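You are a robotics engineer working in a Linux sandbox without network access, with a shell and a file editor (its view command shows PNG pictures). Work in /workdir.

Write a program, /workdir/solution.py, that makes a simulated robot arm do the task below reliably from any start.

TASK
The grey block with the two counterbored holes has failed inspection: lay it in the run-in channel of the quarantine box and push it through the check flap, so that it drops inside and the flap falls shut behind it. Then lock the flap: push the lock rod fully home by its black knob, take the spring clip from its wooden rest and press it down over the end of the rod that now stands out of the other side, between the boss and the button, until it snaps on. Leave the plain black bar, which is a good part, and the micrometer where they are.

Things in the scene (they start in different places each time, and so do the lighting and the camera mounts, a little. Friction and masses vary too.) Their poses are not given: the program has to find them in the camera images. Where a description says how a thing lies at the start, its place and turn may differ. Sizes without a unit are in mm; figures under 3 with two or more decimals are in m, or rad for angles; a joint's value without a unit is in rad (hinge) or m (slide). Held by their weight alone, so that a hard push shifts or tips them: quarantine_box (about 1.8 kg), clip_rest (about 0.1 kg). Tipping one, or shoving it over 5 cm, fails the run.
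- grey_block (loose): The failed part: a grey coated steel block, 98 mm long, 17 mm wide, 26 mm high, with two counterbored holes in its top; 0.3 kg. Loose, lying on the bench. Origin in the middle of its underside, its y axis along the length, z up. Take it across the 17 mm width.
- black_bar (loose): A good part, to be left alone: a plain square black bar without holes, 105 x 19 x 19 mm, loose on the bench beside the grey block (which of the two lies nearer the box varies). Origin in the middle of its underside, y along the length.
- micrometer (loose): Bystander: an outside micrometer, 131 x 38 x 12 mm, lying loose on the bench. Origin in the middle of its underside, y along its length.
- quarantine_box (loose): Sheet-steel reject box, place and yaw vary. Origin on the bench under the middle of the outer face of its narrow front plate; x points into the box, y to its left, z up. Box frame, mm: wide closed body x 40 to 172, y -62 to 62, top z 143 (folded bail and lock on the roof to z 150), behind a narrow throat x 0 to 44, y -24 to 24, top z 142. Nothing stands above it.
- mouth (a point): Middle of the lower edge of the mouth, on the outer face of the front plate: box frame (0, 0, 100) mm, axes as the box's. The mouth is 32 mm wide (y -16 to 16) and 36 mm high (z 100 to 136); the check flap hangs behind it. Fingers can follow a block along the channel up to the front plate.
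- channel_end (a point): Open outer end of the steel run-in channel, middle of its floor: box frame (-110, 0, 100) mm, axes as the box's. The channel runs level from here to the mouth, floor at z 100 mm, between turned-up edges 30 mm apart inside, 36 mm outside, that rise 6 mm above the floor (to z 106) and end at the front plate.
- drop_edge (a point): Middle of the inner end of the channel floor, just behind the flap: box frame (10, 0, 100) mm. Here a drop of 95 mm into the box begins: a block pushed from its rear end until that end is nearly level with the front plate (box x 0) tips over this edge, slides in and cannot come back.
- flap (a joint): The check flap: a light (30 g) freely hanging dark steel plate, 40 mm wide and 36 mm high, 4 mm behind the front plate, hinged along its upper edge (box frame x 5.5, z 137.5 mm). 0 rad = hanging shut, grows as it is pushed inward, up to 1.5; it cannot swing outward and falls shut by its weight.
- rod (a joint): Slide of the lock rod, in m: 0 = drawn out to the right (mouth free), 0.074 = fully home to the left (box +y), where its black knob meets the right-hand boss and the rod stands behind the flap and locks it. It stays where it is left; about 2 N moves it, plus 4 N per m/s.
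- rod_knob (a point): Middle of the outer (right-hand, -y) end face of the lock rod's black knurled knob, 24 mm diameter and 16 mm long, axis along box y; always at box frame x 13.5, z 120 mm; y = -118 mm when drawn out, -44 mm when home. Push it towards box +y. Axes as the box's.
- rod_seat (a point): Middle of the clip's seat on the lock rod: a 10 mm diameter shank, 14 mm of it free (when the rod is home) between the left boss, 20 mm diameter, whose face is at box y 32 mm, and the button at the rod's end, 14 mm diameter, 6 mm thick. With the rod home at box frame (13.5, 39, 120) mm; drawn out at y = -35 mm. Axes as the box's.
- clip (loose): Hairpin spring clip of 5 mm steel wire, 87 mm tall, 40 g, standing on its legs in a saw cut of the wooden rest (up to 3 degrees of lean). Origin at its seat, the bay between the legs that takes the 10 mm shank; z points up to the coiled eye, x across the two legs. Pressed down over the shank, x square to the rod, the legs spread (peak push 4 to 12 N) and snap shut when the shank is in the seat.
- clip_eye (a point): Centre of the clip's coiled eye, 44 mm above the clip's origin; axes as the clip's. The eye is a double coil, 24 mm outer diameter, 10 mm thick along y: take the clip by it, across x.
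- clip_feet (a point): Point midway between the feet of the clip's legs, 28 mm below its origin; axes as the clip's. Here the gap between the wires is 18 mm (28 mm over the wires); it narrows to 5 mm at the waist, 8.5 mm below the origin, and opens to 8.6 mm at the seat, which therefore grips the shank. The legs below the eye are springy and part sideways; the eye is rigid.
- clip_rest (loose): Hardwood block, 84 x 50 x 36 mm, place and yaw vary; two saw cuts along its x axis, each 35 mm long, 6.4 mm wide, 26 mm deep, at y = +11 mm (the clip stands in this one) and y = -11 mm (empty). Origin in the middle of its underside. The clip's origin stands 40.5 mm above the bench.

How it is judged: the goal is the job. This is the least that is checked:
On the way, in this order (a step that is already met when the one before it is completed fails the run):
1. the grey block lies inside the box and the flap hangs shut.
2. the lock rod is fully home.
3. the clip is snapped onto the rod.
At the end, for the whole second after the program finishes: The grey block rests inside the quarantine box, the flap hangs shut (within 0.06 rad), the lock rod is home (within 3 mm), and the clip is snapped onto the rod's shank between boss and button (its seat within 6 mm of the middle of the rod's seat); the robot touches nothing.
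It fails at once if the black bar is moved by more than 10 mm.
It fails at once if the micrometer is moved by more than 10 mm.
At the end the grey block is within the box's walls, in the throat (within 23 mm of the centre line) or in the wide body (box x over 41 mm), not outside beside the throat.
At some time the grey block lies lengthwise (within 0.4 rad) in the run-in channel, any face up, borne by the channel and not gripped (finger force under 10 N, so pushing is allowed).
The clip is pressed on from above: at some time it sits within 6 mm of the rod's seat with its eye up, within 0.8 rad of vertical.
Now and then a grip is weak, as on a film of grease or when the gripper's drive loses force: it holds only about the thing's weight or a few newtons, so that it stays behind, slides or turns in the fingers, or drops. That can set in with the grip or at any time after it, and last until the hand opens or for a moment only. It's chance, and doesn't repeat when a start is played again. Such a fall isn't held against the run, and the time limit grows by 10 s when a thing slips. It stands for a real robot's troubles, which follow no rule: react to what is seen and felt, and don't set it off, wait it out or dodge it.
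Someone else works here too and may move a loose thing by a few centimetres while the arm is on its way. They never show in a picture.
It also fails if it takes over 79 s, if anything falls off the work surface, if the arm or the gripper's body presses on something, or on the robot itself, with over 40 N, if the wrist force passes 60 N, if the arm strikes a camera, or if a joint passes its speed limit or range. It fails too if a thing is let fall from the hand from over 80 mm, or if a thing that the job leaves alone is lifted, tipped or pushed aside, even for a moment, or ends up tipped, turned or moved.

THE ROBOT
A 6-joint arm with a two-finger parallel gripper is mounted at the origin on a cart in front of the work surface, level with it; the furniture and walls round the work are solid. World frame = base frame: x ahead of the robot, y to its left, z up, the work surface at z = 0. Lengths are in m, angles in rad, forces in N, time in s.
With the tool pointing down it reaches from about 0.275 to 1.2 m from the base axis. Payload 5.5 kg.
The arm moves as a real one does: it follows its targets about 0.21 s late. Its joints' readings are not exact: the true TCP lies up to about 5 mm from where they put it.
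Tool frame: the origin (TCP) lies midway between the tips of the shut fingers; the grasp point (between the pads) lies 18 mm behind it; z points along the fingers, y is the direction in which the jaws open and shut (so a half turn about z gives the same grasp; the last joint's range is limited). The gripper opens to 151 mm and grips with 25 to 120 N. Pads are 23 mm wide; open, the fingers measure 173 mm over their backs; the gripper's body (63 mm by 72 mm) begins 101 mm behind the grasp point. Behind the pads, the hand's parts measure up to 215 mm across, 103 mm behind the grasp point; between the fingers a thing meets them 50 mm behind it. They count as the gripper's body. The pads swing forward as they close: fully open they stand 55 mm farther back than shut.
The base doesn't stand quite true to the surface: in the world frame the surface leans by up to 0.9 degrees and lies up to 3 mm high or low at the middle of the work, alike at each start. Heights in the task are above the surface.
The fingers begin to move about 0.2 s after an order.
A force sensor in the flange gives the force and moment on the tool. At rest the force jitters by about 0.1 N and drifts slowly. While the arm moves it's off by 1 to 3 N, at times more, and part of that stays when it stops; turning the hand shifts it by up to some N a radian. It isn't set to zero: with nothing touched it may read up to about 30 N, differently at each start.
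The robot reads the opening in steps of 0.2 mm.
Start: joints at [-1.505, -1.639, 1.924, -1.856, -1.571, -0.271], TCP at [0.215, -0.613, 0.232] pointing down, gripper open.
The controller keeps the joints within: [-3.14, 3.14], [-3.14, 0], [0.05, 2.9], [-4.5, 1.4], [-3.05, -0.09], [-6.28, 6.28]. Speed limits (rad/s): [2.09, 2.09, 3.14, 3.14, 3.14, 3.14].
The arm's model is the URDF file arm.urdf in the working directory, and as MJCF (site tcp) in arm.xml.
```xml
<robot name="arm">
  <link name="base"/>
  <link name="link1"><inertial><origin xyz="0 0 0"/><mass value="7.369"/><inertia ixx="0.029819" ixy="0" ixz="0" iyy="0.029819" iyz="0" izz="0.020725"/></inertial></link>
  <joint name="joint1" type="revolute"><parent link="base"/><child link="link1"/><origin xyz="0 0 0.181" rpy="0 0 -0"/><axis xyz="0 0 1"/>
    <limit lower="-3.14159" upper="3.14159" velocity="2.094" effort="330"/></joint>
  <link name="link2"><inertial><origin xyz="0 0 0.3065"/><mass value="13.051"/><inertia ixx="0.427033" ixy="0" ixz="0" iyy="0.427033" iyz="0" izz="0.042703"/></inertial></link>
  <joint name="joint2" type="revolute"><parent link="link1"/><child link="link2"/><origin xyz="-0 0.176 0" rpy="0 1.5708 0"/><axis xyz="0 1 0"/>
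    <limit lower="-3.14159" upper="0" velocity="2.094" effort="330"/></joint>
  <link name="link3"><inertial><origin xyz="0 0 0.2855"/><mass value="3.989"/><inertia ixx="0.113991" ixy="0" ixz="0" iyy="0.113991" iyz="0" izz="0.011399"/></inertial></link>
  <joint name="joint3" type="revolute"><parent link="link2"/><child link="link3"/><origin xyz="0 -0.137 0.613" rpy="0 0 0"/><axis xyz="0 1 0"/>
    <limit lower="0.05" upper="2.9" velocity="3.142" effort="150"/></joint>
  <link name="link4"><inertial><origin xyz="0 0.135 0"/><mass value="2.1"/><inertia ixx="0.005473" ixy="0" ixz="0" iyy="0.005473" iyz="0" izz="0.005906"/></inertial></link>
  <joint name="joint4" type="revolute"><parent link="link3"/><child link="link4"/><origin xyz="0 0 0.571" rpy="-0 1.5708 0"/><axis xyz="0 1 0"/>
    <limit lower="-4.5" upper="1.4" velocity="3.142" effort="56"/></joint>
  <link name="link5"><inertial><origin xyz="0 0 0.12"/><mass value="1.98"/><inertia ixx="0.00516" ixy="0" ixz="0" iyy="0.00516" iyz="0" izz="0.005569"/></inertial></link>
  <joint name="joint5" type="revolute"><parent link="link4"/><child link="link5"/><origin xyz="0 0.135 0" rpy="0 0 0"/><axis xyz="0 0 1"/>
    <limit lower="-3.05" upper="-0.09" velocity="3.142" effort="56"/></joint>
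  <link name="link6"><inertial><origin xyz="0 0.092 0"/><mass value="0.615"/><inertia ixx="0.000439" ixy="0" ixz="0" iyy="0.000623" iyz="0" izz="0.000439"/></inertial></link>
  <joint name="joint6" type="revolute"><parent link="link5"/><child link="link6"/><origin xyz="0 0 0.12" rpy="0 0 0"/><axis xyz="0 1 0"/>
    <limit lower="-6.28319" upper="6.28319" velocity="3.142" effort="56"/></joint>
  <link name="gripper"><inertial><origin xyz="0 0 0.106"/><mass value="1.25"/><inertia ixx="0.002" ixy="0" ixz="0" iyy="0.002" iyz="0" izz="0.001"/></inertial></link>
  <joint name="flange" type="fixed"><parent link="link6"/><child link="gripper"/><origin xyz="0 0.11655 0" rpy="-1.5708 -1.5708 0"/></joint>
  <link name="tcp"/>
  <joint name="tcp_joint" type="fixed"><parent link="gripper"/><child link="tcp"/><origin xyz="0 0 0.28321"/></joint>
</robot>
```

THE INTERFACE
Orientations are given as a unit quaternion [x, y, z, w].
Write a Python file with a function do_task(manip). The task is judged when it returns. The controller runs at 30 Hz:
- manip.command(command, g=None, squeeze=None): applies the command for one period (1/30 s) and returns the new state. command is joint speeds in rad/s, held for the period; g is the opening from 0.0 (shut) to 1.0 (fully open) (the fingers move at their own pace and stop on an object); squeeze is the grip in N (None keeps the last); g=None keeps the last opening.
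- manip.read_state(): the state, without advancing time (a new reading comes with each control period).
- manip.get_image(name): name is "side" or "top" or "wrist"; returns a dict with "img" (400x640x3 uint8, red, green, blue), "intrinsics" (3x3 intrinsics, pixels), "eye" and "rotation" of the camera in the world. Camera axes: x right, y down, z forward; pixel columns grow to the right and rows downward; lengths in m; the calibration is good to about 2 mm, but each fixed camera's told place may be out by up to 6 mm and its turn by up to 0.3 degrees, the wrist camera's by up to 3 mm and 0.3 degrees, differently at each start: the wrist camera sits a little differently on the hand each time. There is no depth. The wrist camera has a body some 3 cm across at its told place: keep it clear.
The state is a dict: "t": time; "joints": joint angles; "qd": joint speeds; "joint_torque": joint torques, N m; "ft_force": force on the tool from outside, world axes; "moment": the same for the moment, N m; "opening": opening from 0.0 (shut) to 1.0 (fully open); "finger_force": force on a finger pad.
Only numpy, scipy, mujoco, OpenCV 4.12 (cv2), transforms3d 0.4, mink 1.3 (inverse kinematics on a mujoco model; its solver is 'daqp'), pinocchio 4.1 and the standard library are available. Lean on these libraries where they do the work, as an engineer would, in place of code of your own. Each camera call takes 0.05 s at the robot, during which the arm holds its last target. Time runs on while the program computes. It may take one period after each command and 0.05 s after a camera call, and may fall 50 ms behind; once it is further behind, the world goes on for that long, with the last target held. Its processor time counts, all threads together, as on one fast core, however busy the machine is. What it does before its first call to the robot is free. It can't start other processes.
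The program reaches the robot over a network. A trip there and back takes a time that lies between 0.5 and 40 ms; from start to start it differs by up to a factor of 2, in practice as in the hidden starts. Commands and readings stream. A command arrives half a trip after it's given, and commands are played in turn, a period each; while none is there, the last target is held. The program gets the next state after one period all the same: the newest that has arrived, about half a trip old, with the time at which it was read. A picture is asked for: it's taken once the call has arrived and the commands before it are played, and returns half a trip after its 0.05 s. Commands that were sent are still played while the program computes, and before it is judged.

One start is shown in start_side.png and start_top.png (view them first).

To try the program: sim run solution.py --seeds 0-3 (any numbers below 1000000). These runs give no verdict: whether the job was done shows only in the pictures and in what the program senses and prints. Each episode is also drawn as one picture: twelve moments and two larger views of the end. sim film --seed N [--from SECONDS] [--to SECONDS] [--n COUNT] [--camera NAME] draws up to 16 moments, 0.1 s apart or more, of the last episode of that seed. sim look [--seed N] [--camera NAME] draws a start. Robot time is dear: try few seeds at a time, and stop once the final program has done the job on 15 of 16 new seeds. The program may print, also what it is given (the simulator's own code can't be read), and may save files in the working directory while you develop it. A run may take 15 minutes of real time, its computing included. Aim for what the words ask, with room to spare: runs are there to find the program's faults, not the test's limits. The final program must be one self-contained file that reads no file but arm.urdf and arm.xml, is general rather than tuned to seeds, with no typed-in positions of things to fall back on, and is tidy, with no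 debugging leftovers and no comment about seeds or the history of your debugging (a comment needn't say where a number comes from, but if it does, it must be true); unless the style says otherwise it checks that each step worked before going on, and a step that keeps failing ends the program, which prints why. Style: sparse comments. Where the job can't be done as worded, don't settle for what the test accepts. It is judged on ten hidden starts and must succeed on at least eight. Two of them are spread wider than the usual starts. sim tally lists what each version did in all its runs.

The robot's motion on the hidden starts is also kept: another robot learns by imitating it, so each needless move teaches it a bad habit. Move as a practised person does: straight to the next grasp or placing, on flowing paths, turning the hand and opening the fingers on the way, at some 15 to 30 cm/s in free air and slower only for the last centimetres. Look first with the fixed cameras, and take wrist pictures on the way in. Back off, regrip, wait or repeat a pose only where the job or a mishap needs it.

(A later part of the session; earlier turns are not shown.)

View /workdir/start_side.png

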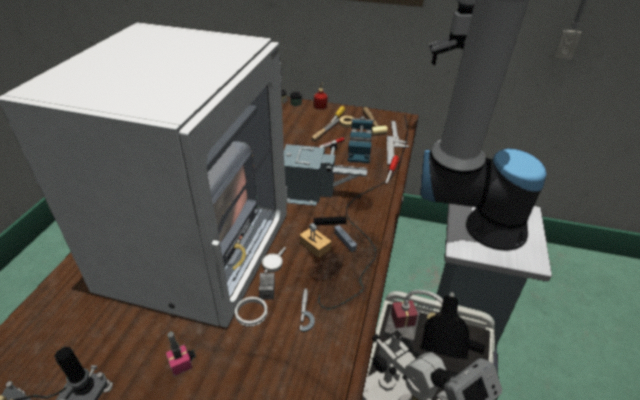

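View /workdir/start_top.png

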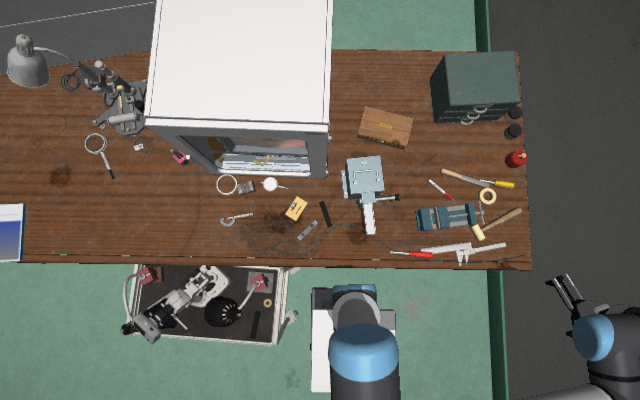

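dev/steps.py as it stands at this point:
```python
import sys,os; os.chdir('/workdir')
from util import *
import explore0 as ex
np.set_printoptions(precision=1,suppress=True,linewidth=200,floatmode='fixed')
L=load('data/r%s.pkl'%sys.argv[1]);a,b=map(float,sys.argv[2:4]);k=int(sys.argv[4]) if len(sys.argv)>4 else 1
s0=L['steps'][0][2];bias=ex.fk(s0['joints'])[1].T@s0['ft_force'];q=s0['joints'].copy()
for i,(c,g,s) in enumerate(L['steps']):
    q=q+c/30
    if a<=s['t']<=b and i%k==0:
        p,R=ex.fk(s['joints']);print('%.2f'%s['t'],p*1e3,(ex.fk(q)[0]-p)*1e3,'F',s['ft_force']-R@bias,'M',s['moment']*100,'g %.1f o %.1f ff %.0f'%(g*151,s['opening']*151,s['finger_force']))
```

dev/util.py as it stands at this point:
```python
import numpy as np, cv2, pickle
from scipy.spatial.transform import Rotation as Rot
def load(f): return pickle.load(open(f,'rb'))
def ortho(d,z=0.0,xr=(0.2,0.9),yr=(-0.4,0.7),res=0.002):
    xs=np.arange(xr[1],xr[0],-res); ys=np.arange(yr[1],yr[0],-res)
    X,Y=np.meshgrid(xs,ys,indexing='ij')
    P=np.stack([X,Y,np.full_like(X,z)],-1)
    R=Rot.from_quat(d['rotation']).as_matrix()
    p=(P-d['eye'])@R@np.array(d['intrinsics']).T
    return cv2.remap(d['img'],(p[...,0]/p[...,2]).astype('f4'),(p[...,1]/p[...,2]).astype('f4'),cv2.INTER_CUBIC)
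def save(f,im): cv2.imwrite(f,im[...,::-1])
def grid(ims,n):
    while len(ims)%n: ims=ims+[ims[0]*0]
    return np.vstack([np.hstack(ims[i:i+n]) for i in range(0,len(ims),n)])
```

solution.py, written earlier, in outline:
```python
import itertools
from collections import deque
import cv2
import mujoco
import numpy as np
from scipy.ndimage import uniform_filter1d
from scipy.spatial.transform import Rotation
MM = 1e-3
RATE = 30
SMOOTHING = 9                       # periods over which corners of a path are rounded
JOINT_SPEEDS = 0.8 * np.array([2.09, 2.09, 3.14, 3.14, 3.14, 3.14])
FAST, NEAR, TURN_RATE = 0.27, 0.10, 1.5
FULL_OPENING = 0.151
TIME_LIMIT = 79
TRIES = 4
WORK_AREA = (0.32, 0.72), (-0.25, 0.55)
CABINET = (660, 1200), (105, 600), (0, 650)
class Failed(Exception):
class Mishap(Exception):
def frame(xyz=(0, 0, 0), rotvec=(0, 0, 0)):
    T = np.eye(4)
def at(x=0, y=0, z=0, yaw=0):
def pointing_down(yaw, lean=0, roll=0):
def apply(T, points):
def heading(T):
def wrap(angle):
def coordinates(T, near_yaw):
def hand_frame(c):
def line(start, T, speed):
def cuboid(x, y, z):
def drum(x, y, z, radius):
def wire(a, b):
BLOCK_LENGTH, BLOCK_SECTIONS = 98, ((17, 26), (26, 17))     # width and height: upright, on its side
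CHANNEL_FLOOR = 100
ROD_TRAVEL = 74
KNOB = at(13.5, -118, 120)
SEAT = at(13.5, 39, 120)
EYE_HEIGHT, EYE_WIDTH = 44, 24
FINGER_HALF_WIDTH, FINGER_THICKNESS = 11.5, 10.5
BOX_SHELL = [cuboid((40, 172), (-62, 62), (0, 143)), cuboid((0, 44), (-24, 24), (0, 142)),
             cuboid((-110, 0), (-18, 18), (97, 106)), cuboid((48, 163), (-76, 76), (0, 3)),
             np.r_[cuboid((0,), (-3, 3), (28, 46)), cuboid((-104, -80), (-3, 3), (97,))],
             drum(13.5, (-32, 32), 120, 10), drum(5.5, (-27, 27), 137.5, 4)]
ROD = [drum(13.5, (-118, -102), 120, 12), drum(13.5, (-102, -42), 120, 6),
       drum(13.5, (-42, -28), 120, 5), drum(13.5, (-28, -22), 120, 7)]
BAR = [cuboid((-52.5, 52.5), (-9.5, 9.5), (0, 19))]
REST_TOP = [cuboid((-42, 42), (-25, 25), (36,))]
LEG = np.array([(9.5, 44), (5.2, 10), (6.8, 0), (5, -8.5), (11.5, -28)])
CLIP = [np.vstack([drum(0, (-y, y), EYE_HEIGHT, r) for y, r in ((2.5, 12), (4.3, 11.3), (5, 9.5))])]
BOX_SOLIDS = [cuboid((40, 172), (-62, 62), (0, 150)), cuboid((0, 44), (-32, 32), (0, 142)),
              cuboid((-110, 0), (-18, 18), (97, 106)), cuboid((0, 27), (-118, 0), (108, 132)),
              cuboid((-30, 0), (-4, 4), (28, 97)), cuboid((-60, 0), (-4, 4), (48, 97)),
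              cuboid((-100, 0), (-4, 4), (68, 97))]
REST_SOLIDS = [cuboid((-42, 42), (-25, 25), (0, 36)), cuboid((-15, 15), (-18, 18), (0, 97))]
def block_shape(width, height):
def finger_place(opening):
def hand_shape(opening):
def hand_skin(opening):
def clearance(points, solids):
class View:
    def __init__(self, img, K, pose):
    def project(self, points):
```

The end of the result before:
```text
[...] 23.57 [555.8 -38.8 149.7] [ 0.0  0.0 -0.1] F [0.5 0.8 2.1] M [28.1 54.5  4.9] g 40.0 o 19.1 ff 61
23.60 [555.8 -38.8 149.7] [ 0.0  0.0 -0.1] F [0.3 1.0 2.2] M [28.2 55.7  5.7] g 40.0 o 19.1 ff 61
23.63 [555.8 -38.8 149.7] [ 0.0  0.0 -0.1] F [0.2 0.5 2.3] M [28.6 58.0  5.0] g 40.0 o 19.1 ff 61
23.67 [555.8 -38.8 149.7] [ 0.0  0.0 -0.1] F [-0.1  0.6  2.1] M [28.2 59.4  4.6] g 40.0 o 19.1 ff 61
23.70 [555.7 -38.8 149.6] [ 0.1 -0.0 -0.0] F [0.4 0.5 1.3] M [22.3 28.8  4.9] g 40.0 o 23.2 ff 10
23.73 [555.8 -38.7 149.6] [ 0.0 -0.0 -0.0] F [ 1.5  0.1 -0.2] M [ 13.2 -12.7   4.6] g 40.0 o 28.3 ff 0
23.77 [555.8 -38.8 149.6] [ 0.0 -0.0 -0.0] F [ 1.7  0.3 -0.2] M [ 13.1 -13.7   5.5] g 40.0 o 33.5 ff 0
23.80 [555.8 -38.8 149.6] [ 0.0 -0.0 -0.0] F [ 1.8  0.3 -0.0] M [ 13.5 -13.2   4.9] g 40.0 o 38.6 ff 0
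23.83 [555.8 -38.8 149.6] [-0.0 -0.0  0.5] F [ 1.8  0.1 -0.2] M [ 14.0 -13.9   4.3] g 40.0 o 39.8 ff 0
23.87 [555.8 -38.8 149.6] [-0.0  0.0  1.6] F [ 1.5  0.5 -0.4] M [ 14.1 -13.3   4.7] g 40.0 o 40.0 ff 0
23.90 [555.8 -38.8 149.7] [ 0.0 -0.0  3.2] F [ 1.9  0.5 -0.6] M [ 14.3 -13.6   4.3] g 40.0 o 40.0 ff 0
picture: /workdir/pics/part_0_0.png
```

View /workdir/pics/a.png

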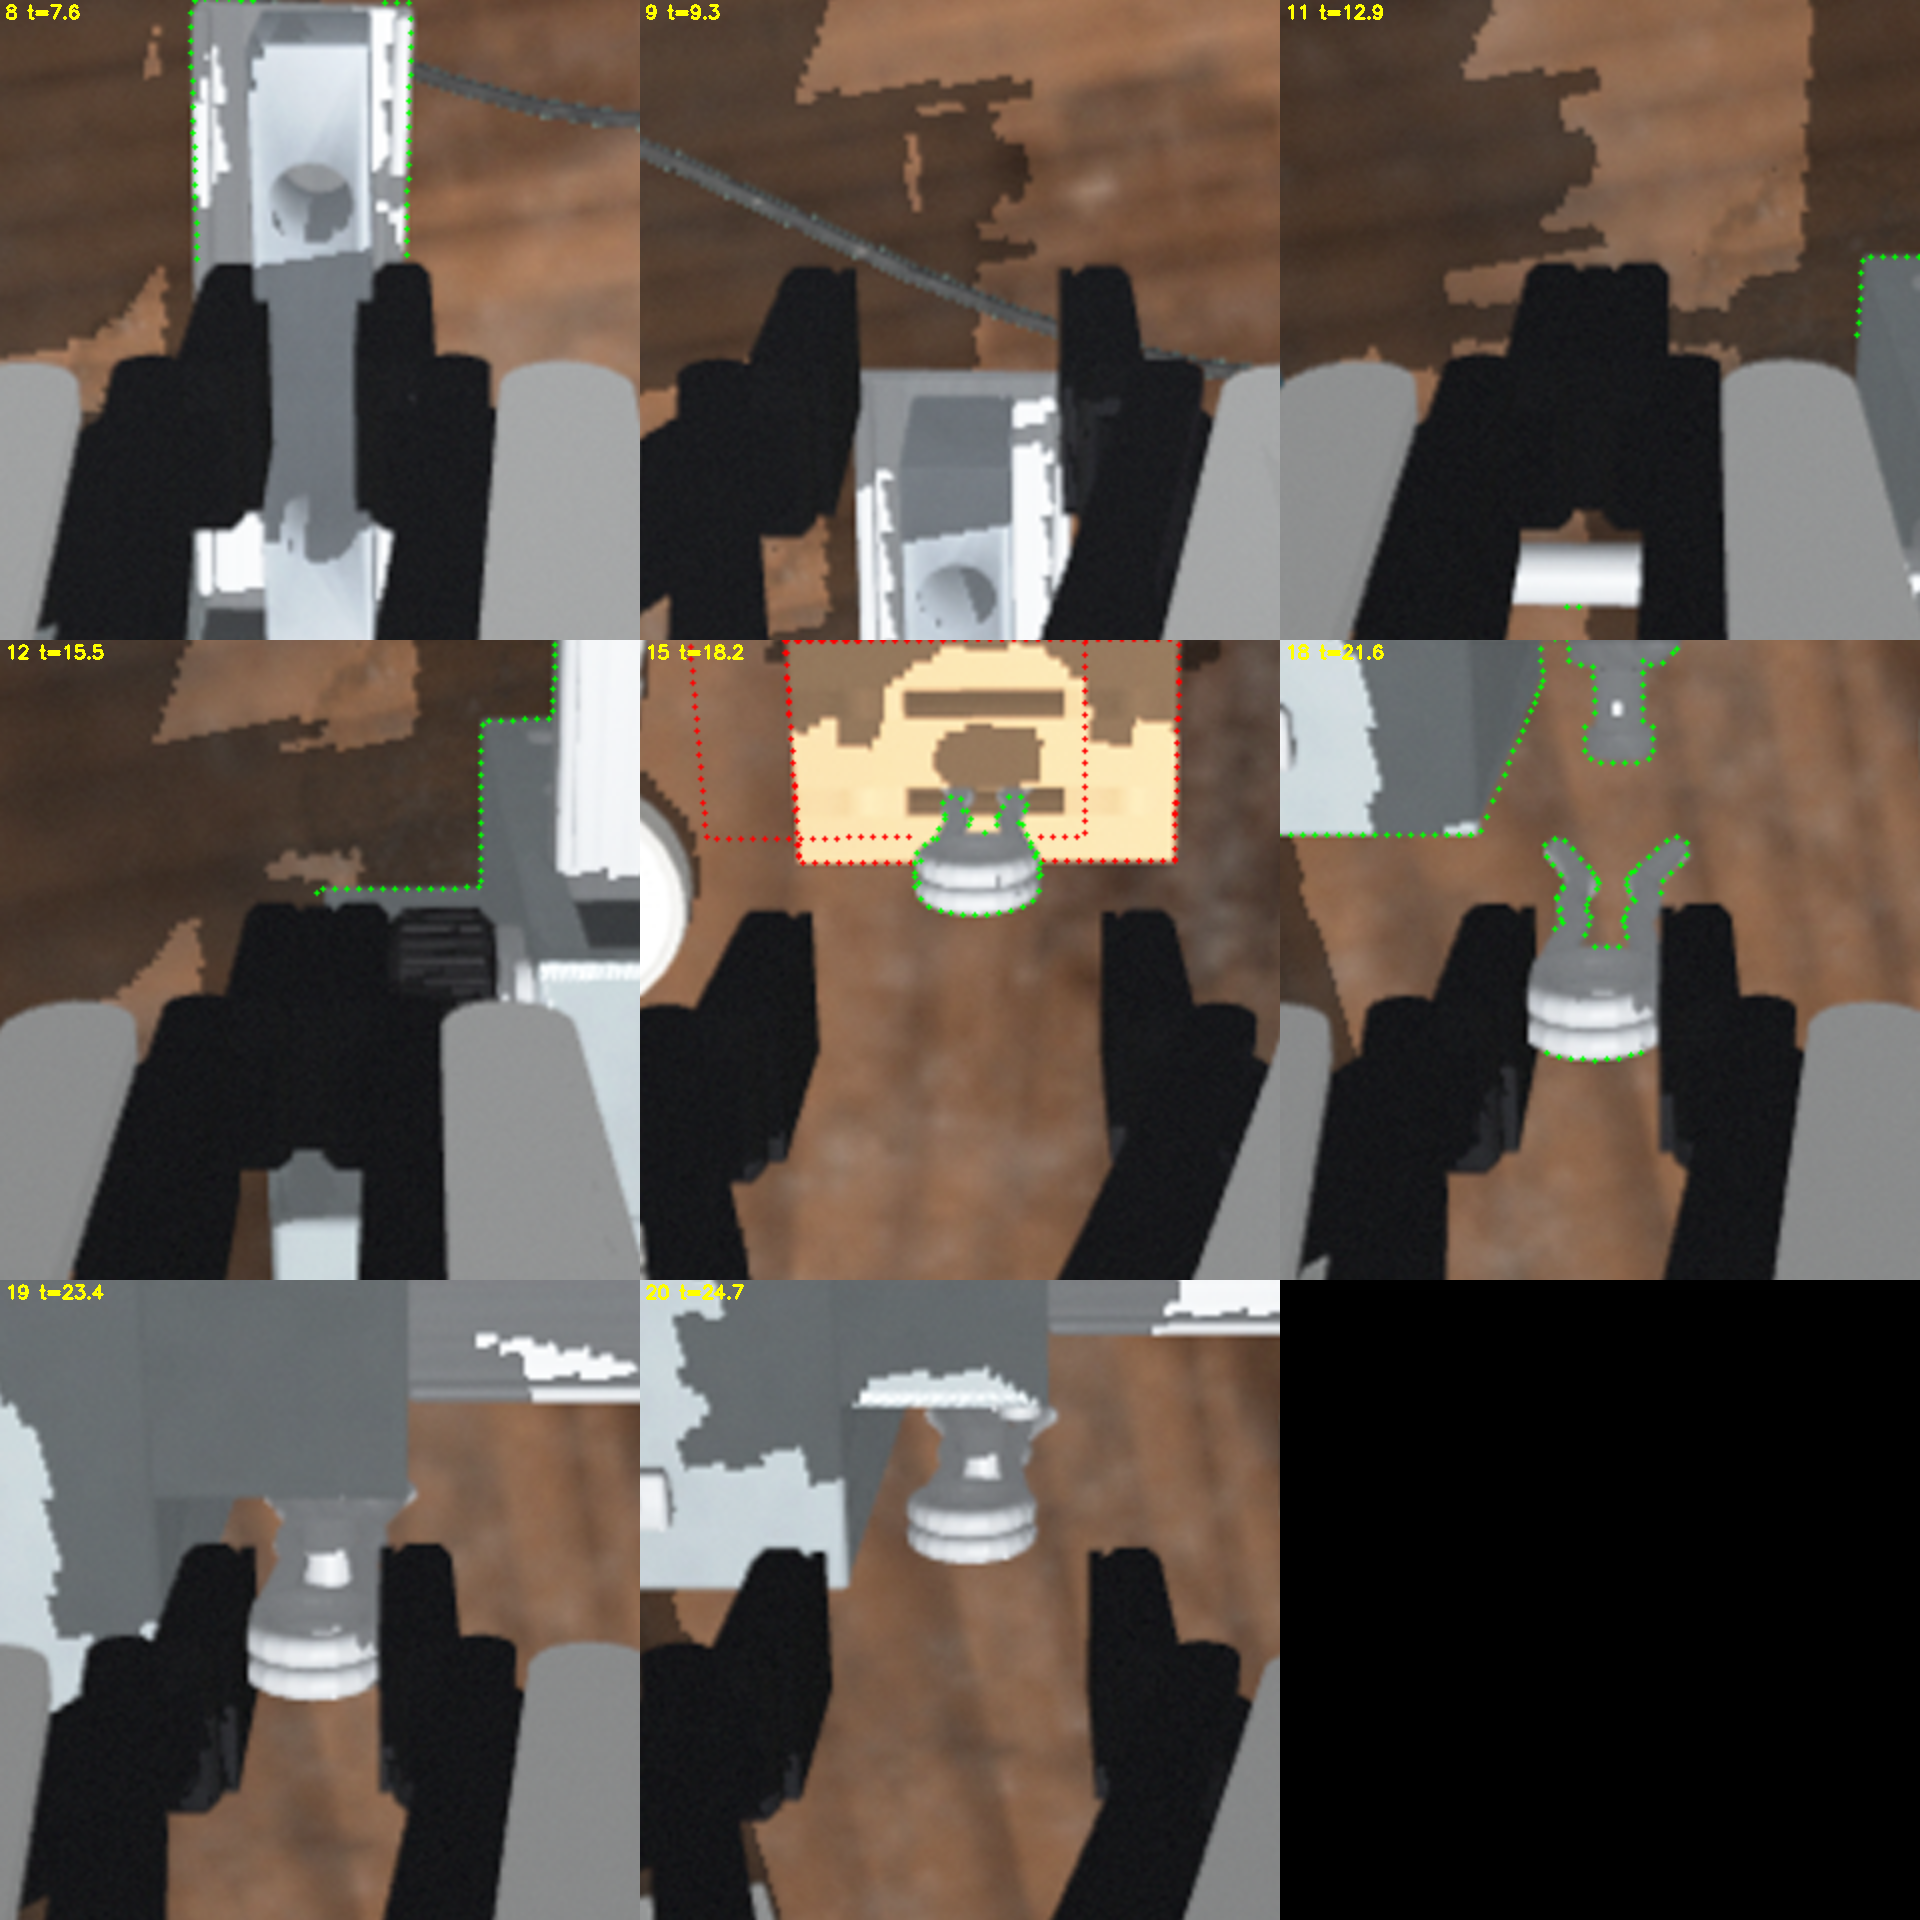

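```bash
cd /workdir/dev; python3 steps.py 0 10.0 12.2 2 | cut -c1-30,50-130; cat > t2.py <<'E'
import sys,os,time; sys.path.insert(0,'/workdir'); os.chdir('/workdir')
from util import *
import solution as S
np.set_printoptions(precision=1,suppress=True,linewidth=200)
class Fake:
    def __init__(s,d): s.d=d
    def read_state(s): return s.d['state']
    def get_image(s,n): return s.d[n]
def timber(rgb):
    return np.minimum((rgb[...,1]+7)/(rgb[...,0]+10),.85)/.16+.3*S.pale(rgb)[0], rgb[...,1]-.55*rgb[...,0]
REST=[S.cuboid((-42,42),(-25,25),(0,36))]
for i in range(36):
    j=S.Job(Fake(load('data/s%d.pkl'%i)));j.survey();r=j.robot
    a=j.block.pose;side=r.picture('side');j.block.spot(side);f=j.block.find(side.behind(j.box.parts,j.box.pose),S.around(j.box.pose@S.at(-60),.3),0)
    t=S.Thing('',REST,timber,j.rest.yaws,.7);top=r.picture('top');sh=t.spot(top)
    print(i,a[:2,3]*1e3,'%.0f'%np.degrees(S.heading(a)),f.pose[:2,3]*1e3,'%.0f %.2f %d'%(np.degrees(S.heading(f.pose)),f.share,f.count),'| rest %.2f'%sh,(t.pose-j.rest.pose)[:2,3]*1e3, S.apply(np.linalg.inv(j.box.pose),f.pose[:3,3])*1e3 if i==11 else '')
V,Ts,x=load('data/ba.pkl')
for v in V:
    w=S.View(*v[:3]);w.hidden=v[3];o=[]
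    for parts,look in ((S.REST_TOP,S.timber),(REST,timber)):
        f=S.Fit(w,parts,look,Ts[3],S.spread(10,10,10,.3,.3,5));o+=['%.2f %d'%(f.share,f.count),(f.pose-Ts[3])[:3,3]*1e3]
    if f.count: print(*o)
L=load('data/r0.pkl')
for f in L['fits']:
    if f['look']=='timber' and f['i']>5:
        d=L['pics'][f['i']][2];w=S.View(d['img'],d['intrinsics'],f['cam']);w.hidden=np.unpackbits(f['hid']).reshape(400,640)
        g=S.Fit(w,REST,timber,f['T0'],S.spread(10,10,10,.3,.3,5));print(f['i'],f['share'],g.share,g.pose[:3,3]*1e3)
E
OMP_NUM_THREADS=1 python3 t2.py
```

```text
10.03 [409.1 -51.9 109.9] [ 9.8 -4.3 -1.3] M [-22.7 -18.0   9.5] g 0.0 o -0.0 ff 0
10.10 [411.8 -52.4 109.6] [11.7 -4.5  0.3] M [-22.0 -20.6   9.1] g 0.0 o 0.0 ff 0
10.17 [415.3 -53.1 109.3] [13.2 -4.0 -0.8] M [-22.5 -23.3  10.5] g 0.0 o 0.0 ff 0
10.23 [419.4 -53.8 109.1] [15.2 -4.6  1.0] M [-18.0  31.4  10.2] g 0.0 o 0.0 ff 1
10.30 [424.3 -54.7 108.9] [16.2 -5.1  1.9] M [-12.9  33.6  10.5] g 0.0 o 0.0 ff 1
10.37 [429.5 -55.7 108.9] [17.3 -5.2  2.0] M [-5.0 60.4 10.3] g 0.0 o 0.0 ff 1
10.43 [434.9 -56.7 108.9] [17.0 -4.4  1.0] M [-9.5 49.8  9.9] g 0.0 o 0.0 ff 1
10.50 [440.6 -57.7 108.8] [17.7 -4.6  1.6] M [-10.3  43.7   9.2] g 0.0 o -0.0 ff 1
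10.57 [446.3 -58.8 108.8] [17.1 -5.4  0.4] M [-14.7  31.1  10.0] g 0.0 o -0.0 ff 1
10.63 [452.0 -59.8 108.8] [17.3 -6.1 -0.2] M [-16.7  21.5  10.5] g 0.0 o -0.0 ff 1
10.70 [457.8 -60.8 108.8] [18.5 -4.9  0.1] M [-16.1  16.0  10.1] g 0.0 o -0.0 ff 1
10.77 [463.6 -61.9 108.8] [18.4 -5.0 -0.6] M [-14.8  16.0   9.6] g 0.0 o -0.0 ff 1
10.83 [469.4 -62.9 108.9] [18.1 -5.1 -0.8] M [-16.8  14.7   9.9] g 0.0 o -0.0 ff 1
10.90 [475.3 -64.0 108.9] [17.3 -5.0 -0.9] M [-15.6  14.2  10.5] g 0.0 o -0.0 ff 1
10.97 [481.0 -65.1 109.0] [16.1 -4.4 -0.6] M [-15.3  15.0  10.7] g 0.0 o -0.0 ff 1
11.03 [486.5 -66.1 109.0] [14.6 -5.3  0.4] M [-15.1  20.0  10.0] g 0.0 o -0.0 ff 1
11.10 [491.5 -67.0 109.1] [12.0 -6.0  0.4] M [-16.1  23.4   9.7] g 0.0 o -0.0 ff 1
11.17 [495.9 -67.8 109.1] [10.2 -4.6  0.3] M [-15.7  18.8  10.1] g 0.0 o 0.0 ff 1
11.23 [499.7 -68.5 109.1] [ 9.8 -4.3  0.0] M [-21.9 -13.1   9.6] g 0.0 o 0.0 ff 0
11.30 [503.0 -69.0 109.1] [ 8.7 -5.4 -0.3] M [-23.9 -26.6   9.5] g 0.0 o 0.0 ff 0
11.37 [506.0 -69.6 109.1] [ 8.7 -5.2 -0.5] M [-24.3 -26.4   9.2] g 0.0 o 0.0 ff 0
11.43 [508.8 -70.1 109.1] [ 7.8 -4.9 -1.5] M [-22.9 -27.2  10.1] g 0.0 o 0.0 ff 0
11.50 [511.5 -70.6 109.1] [ 7.3 -4.9 -1.8] M [-24.0 -27.6   9.5] g 0.0 o 0.0 ff 0
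11.57 [513.9 -71.0 109.1] [ 5.6 -4.5 -0.8] M [-22.6 -29.6   9.3] g 0.0 o -0.0 ff 0
11.63 [516.0 -71.4 109.2] [ 4.2 -5.2  0.6] M [-24.5 -27.5   9.2] g 0.0 o 0.0 ff 0
11.70 [517.7 -71.7 109.2] [ 3.8 -5.3 -0.6] M [-25.3 -30.9  10.2] g 0.0 o 0.0 ff 0
11.77 [518.9 -71.9 109.1] [ 1.8 -5.5 -0.5] M [-25.4 -30.7   9.7] g 0.0 o 0.0 ff 0
11.83 [519.7 -72.0 109.1] [ 1.9 -5.1 -0.9] M [-24.6 -30.7   9.6] g 0.0 o 0.0 ff 0
11.90 [520.1 -72.1 109.1] [ 0.6 -5.2 -1.0] M [-24.1 -31.5  10.6] g 0.0 o -0.0 ff 0
11.97 [520.4 -72.2 109.1] [ 0.3 -4.7 -0.9] M [-24.5 -30.6  10.4] g 0.0 o 0.0 ff 0
12.03 [520.5 -72.2 109.1] [-0.4 -5.3 -1.1] M [-23.9 -30.8  10.8] g 0.0 o 0.0 ff 0
12.10 [520.4 -72.4 109.2] [-3.4 -5.1 -1.2] M [-21.5 -32.7  10.2] g 0.0 o 0.0 ff 0
12.17 [519.6 -72.8 109.6] [-6.4 -4.9 -1.5] M [-19.3 -35.4  10.5] g 0.0 o 0.0 ff 0
0 [523.5  75.3] 61 [ 380.1 -298.2] -89 0.61 32 | rest 0.92 [1.4 1.2] 
1 [524.6 -13. ] 33 [ 385.3 -319.2] -82 0.58 32 | rest 0.92 [1.4 2. ] 
2 [484.9 259.8] 80 [ 392.3 -287.2] -89 0.58 32 | rest 0.85 [1.3 3.9] 
3 [499.8 -34.9] 61 [ 383.9 -326.4] -90 0.61 32 | rest 0.92 [0.5 2.7] 
4 [557.3 178.4] 35 [562.1 183.6] 36 0.82 53 | rest 0.79 [0.7 5.7] 
5 [527.  174.2] -5 [ 389.8 -316.4] -81 0.58 32 | rest 0.92 [0.7 1.6] 
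6 [471.6 136.2] -32 [ 383.5 -311.6] -89 0.61 32 | rest 0.71 [1.4 5.4] 
7 [524.3   6.2] -1 [ 390.8 -315. ] -81 0.58 32 | rest 0.91 [0.3 2.4] 
8 [451.6 -27.1] -74 [449.9 -36.5] -74 0.90 38 | rest 0.92 [1.8 0.6] 
9 [501.1 193.4] 4 [ 394.4 -322.9] -79 0.61 32 | rest 0.79 [0.6 4. ] 
10 [452.3  14.1] -40 [ 384.5 -299.7] -89 0.58 32 | rest 0.88 [0.4 2.5] 
11 [666.6 253.8] -91 [540.9  11.9] 35 0.92 49 | rest 0.85 [2.6 1.1] [-72.6  -8.9  -0. ]
12 [443.7 236.5] 16 [ 388.5 -315. ] -89 0.58 32 | rest 0.77 [-0.1  5. ] 
13 [549.2 212.3] 21 [ 379.3 -307.3] -89 0.58 32 | rest 0.88 [0.8 2.1] 
14 [598.1  -3.2] -71 [ 391.2 -309.5] -89 0.56 32 | rest 0.92 [2.1 0.6] 
15 [473.1  43.5] 71 [ 378.7 -307.6] -89 0.53 32 | rest 0.92 [0.9 0.6] 
16 [590.9 194.6] -54 [ 388.4 -319.2] -89 0.58 32 | rest 0.92 [0.5 0.8] 
17 [473.7 195.8] 23 [ 382.5 -325.9] -89 0.61 32 | rest 0.68 [0.  5.3] 
18 [522.9 170.5] -42 [ 384.5 -303.3] -89 0.58 32 | rest 0.92 [1.4 1.5] 
19 [439.1  -3.4] -71 [441.8  -4.7] -72 0.91 39 | rest 0.43 [  98. -416.] 
20 [457.5 119.8] -78 [ 392.4 -323.3] -90 0.56 32 | rest 0.88 [0.4 1.3] 
21 [563.5  97.5] -25 [548.9  98.4] -26 0.92 49 | rest 0.81 [2.  3.4] 
22 [508.9 -30.9] 72 [ 388.6 -344.5] -78 0.61 32 | rest 0.92 [0.2 1.3] 
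23 [453.4 162.3] -92 [452.7 167.8] -92 0.92 45 | rest 0.87 [1.2 2.1] 
24 [531.6 122.4] -45 [540.2 106.6] -46 0.92 45 | rest 0.68 [2.  5.7] 
25 [573.7 112.3] -79 [ 379.7 -309.5] -89 0.56 32 | rest 0.40 [ 144.8 -371.5] 
26 [534.8  45.9] 13 [ 385.1 -305.4] -89 0.51 33 | rest 0.86 [2.2 1.2] 
27 [509. 253.] 21 [ 374.1 -297.6] -89 0.54 33 | rest 0.75 [0.6 4.9] 
28 [506.8 170.2] 69 [ 382.3 -299.8] -89 0.58 32 | rest 0.90 [1.1 1.7] 
29 [520.2  91.4] 77 [ 382.3 -289.4] -89 0.58 32 | rest 0.90 [-0.2  1.1] 
30 [454.7 136.7] -0 [ 389.6 -314.9] -89 0.61 32 | rest 0.92 [1.  1.6] 
31 [504.3 -51.7] 23 [ 380.6 -321.7] -89 0.58 32 | rest 0.92 [1. 0.] 
32 [504.6 106.3] 21 [503.8 105.2] 23 0.77 53 | rest 0.92 [0.7 3.3] 
33 [500.  162.4] 28 [ 384.1 -315. ] -81 0.51 33 | rest 0.92 [0.6 1.2] 
34 [576.2  31. ] 48 [ 376.6 -314.8] -89 0.56 32 | rest 0.92 [1.4 1.6] 
35 [578.3  91.1] -66 [573.8  97.4] -66 0.91 39 | rest 0.85 [-0.2  2.3] 
0.00 0 [0. 0. 0.] 0.33 11 [ 0.4 -0.3 -0.5]
0.00 0 [0. 0. 0.] 0.59 28 [-0.1 -0.7  0.1]
0.91 43 [ 0.1  0.  -0.1] 0.49 57 [ 0.3  0.1 -0.7]
0.88 30 [-0.  -0.1 -0.1] 0.36 49 [ 0.2 -0.3 -0.3]
0.90 86 [-0.5 -0.6  0.8] 0.64 97 [-0.4 -0.5  0.4]
0.96 95 [-0.2  0.3  1.6] 0.89 96 [ 0.1 -0.1 -0.1]
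0.90 109 [-0.5  0.3  1.6] 0.70 114 [-0.  -0.2  0.1]
0.91 99 [-0.8 -0.1  1.8] 0.85 104 [-0.4 -0.   1. ]
0.92 79 [-1.  -0.3  2.3] 0.84 84 [-0.1 -0.  -0. ]
0.94 114 [-0.  -0.3  0.8] 0.76 121 [-0.  -0.4  0.5]
0.92 95 [-0.2 -0.9  0.4] 0.81 116 [ 0.1 -0.5 -0.1]
0.93 51 [-0.4 -0.4  1.2] 0.68 53 [  4.1   3.4 -14.9]
0.91 72 [ 0.1 -1.   1.5] 0.78 79 [ 0.1 -0.8  0.8]
0.92 80 [ 0.3 -1.3  1.6] 0.69 93 [ 0.2 -0.9  0.8]
0.92 69 [ 0.1 -1.2  1.3] 0.73 79 [ 0.1 -0.6  0.2]
0.00 0 [0. 0. 0.] 0.64 24 [-0.2 -0.4 -0.2]
13 0.9122807017543859 0.75 [542.4 287.4  -3.5]
14 0.9302325581395349 0.7586206896551724 [540.8 286.3   1.1]
15 0.5578947368421052 0.7653061224489796 [540.5 286.7   1.1]
15 0.5578947368421052 0.7653061224489796 [540.5 286.7   1.1]
15 0.2653061224489796 0.3402061855670103 [560.  288.7   0.8]
```

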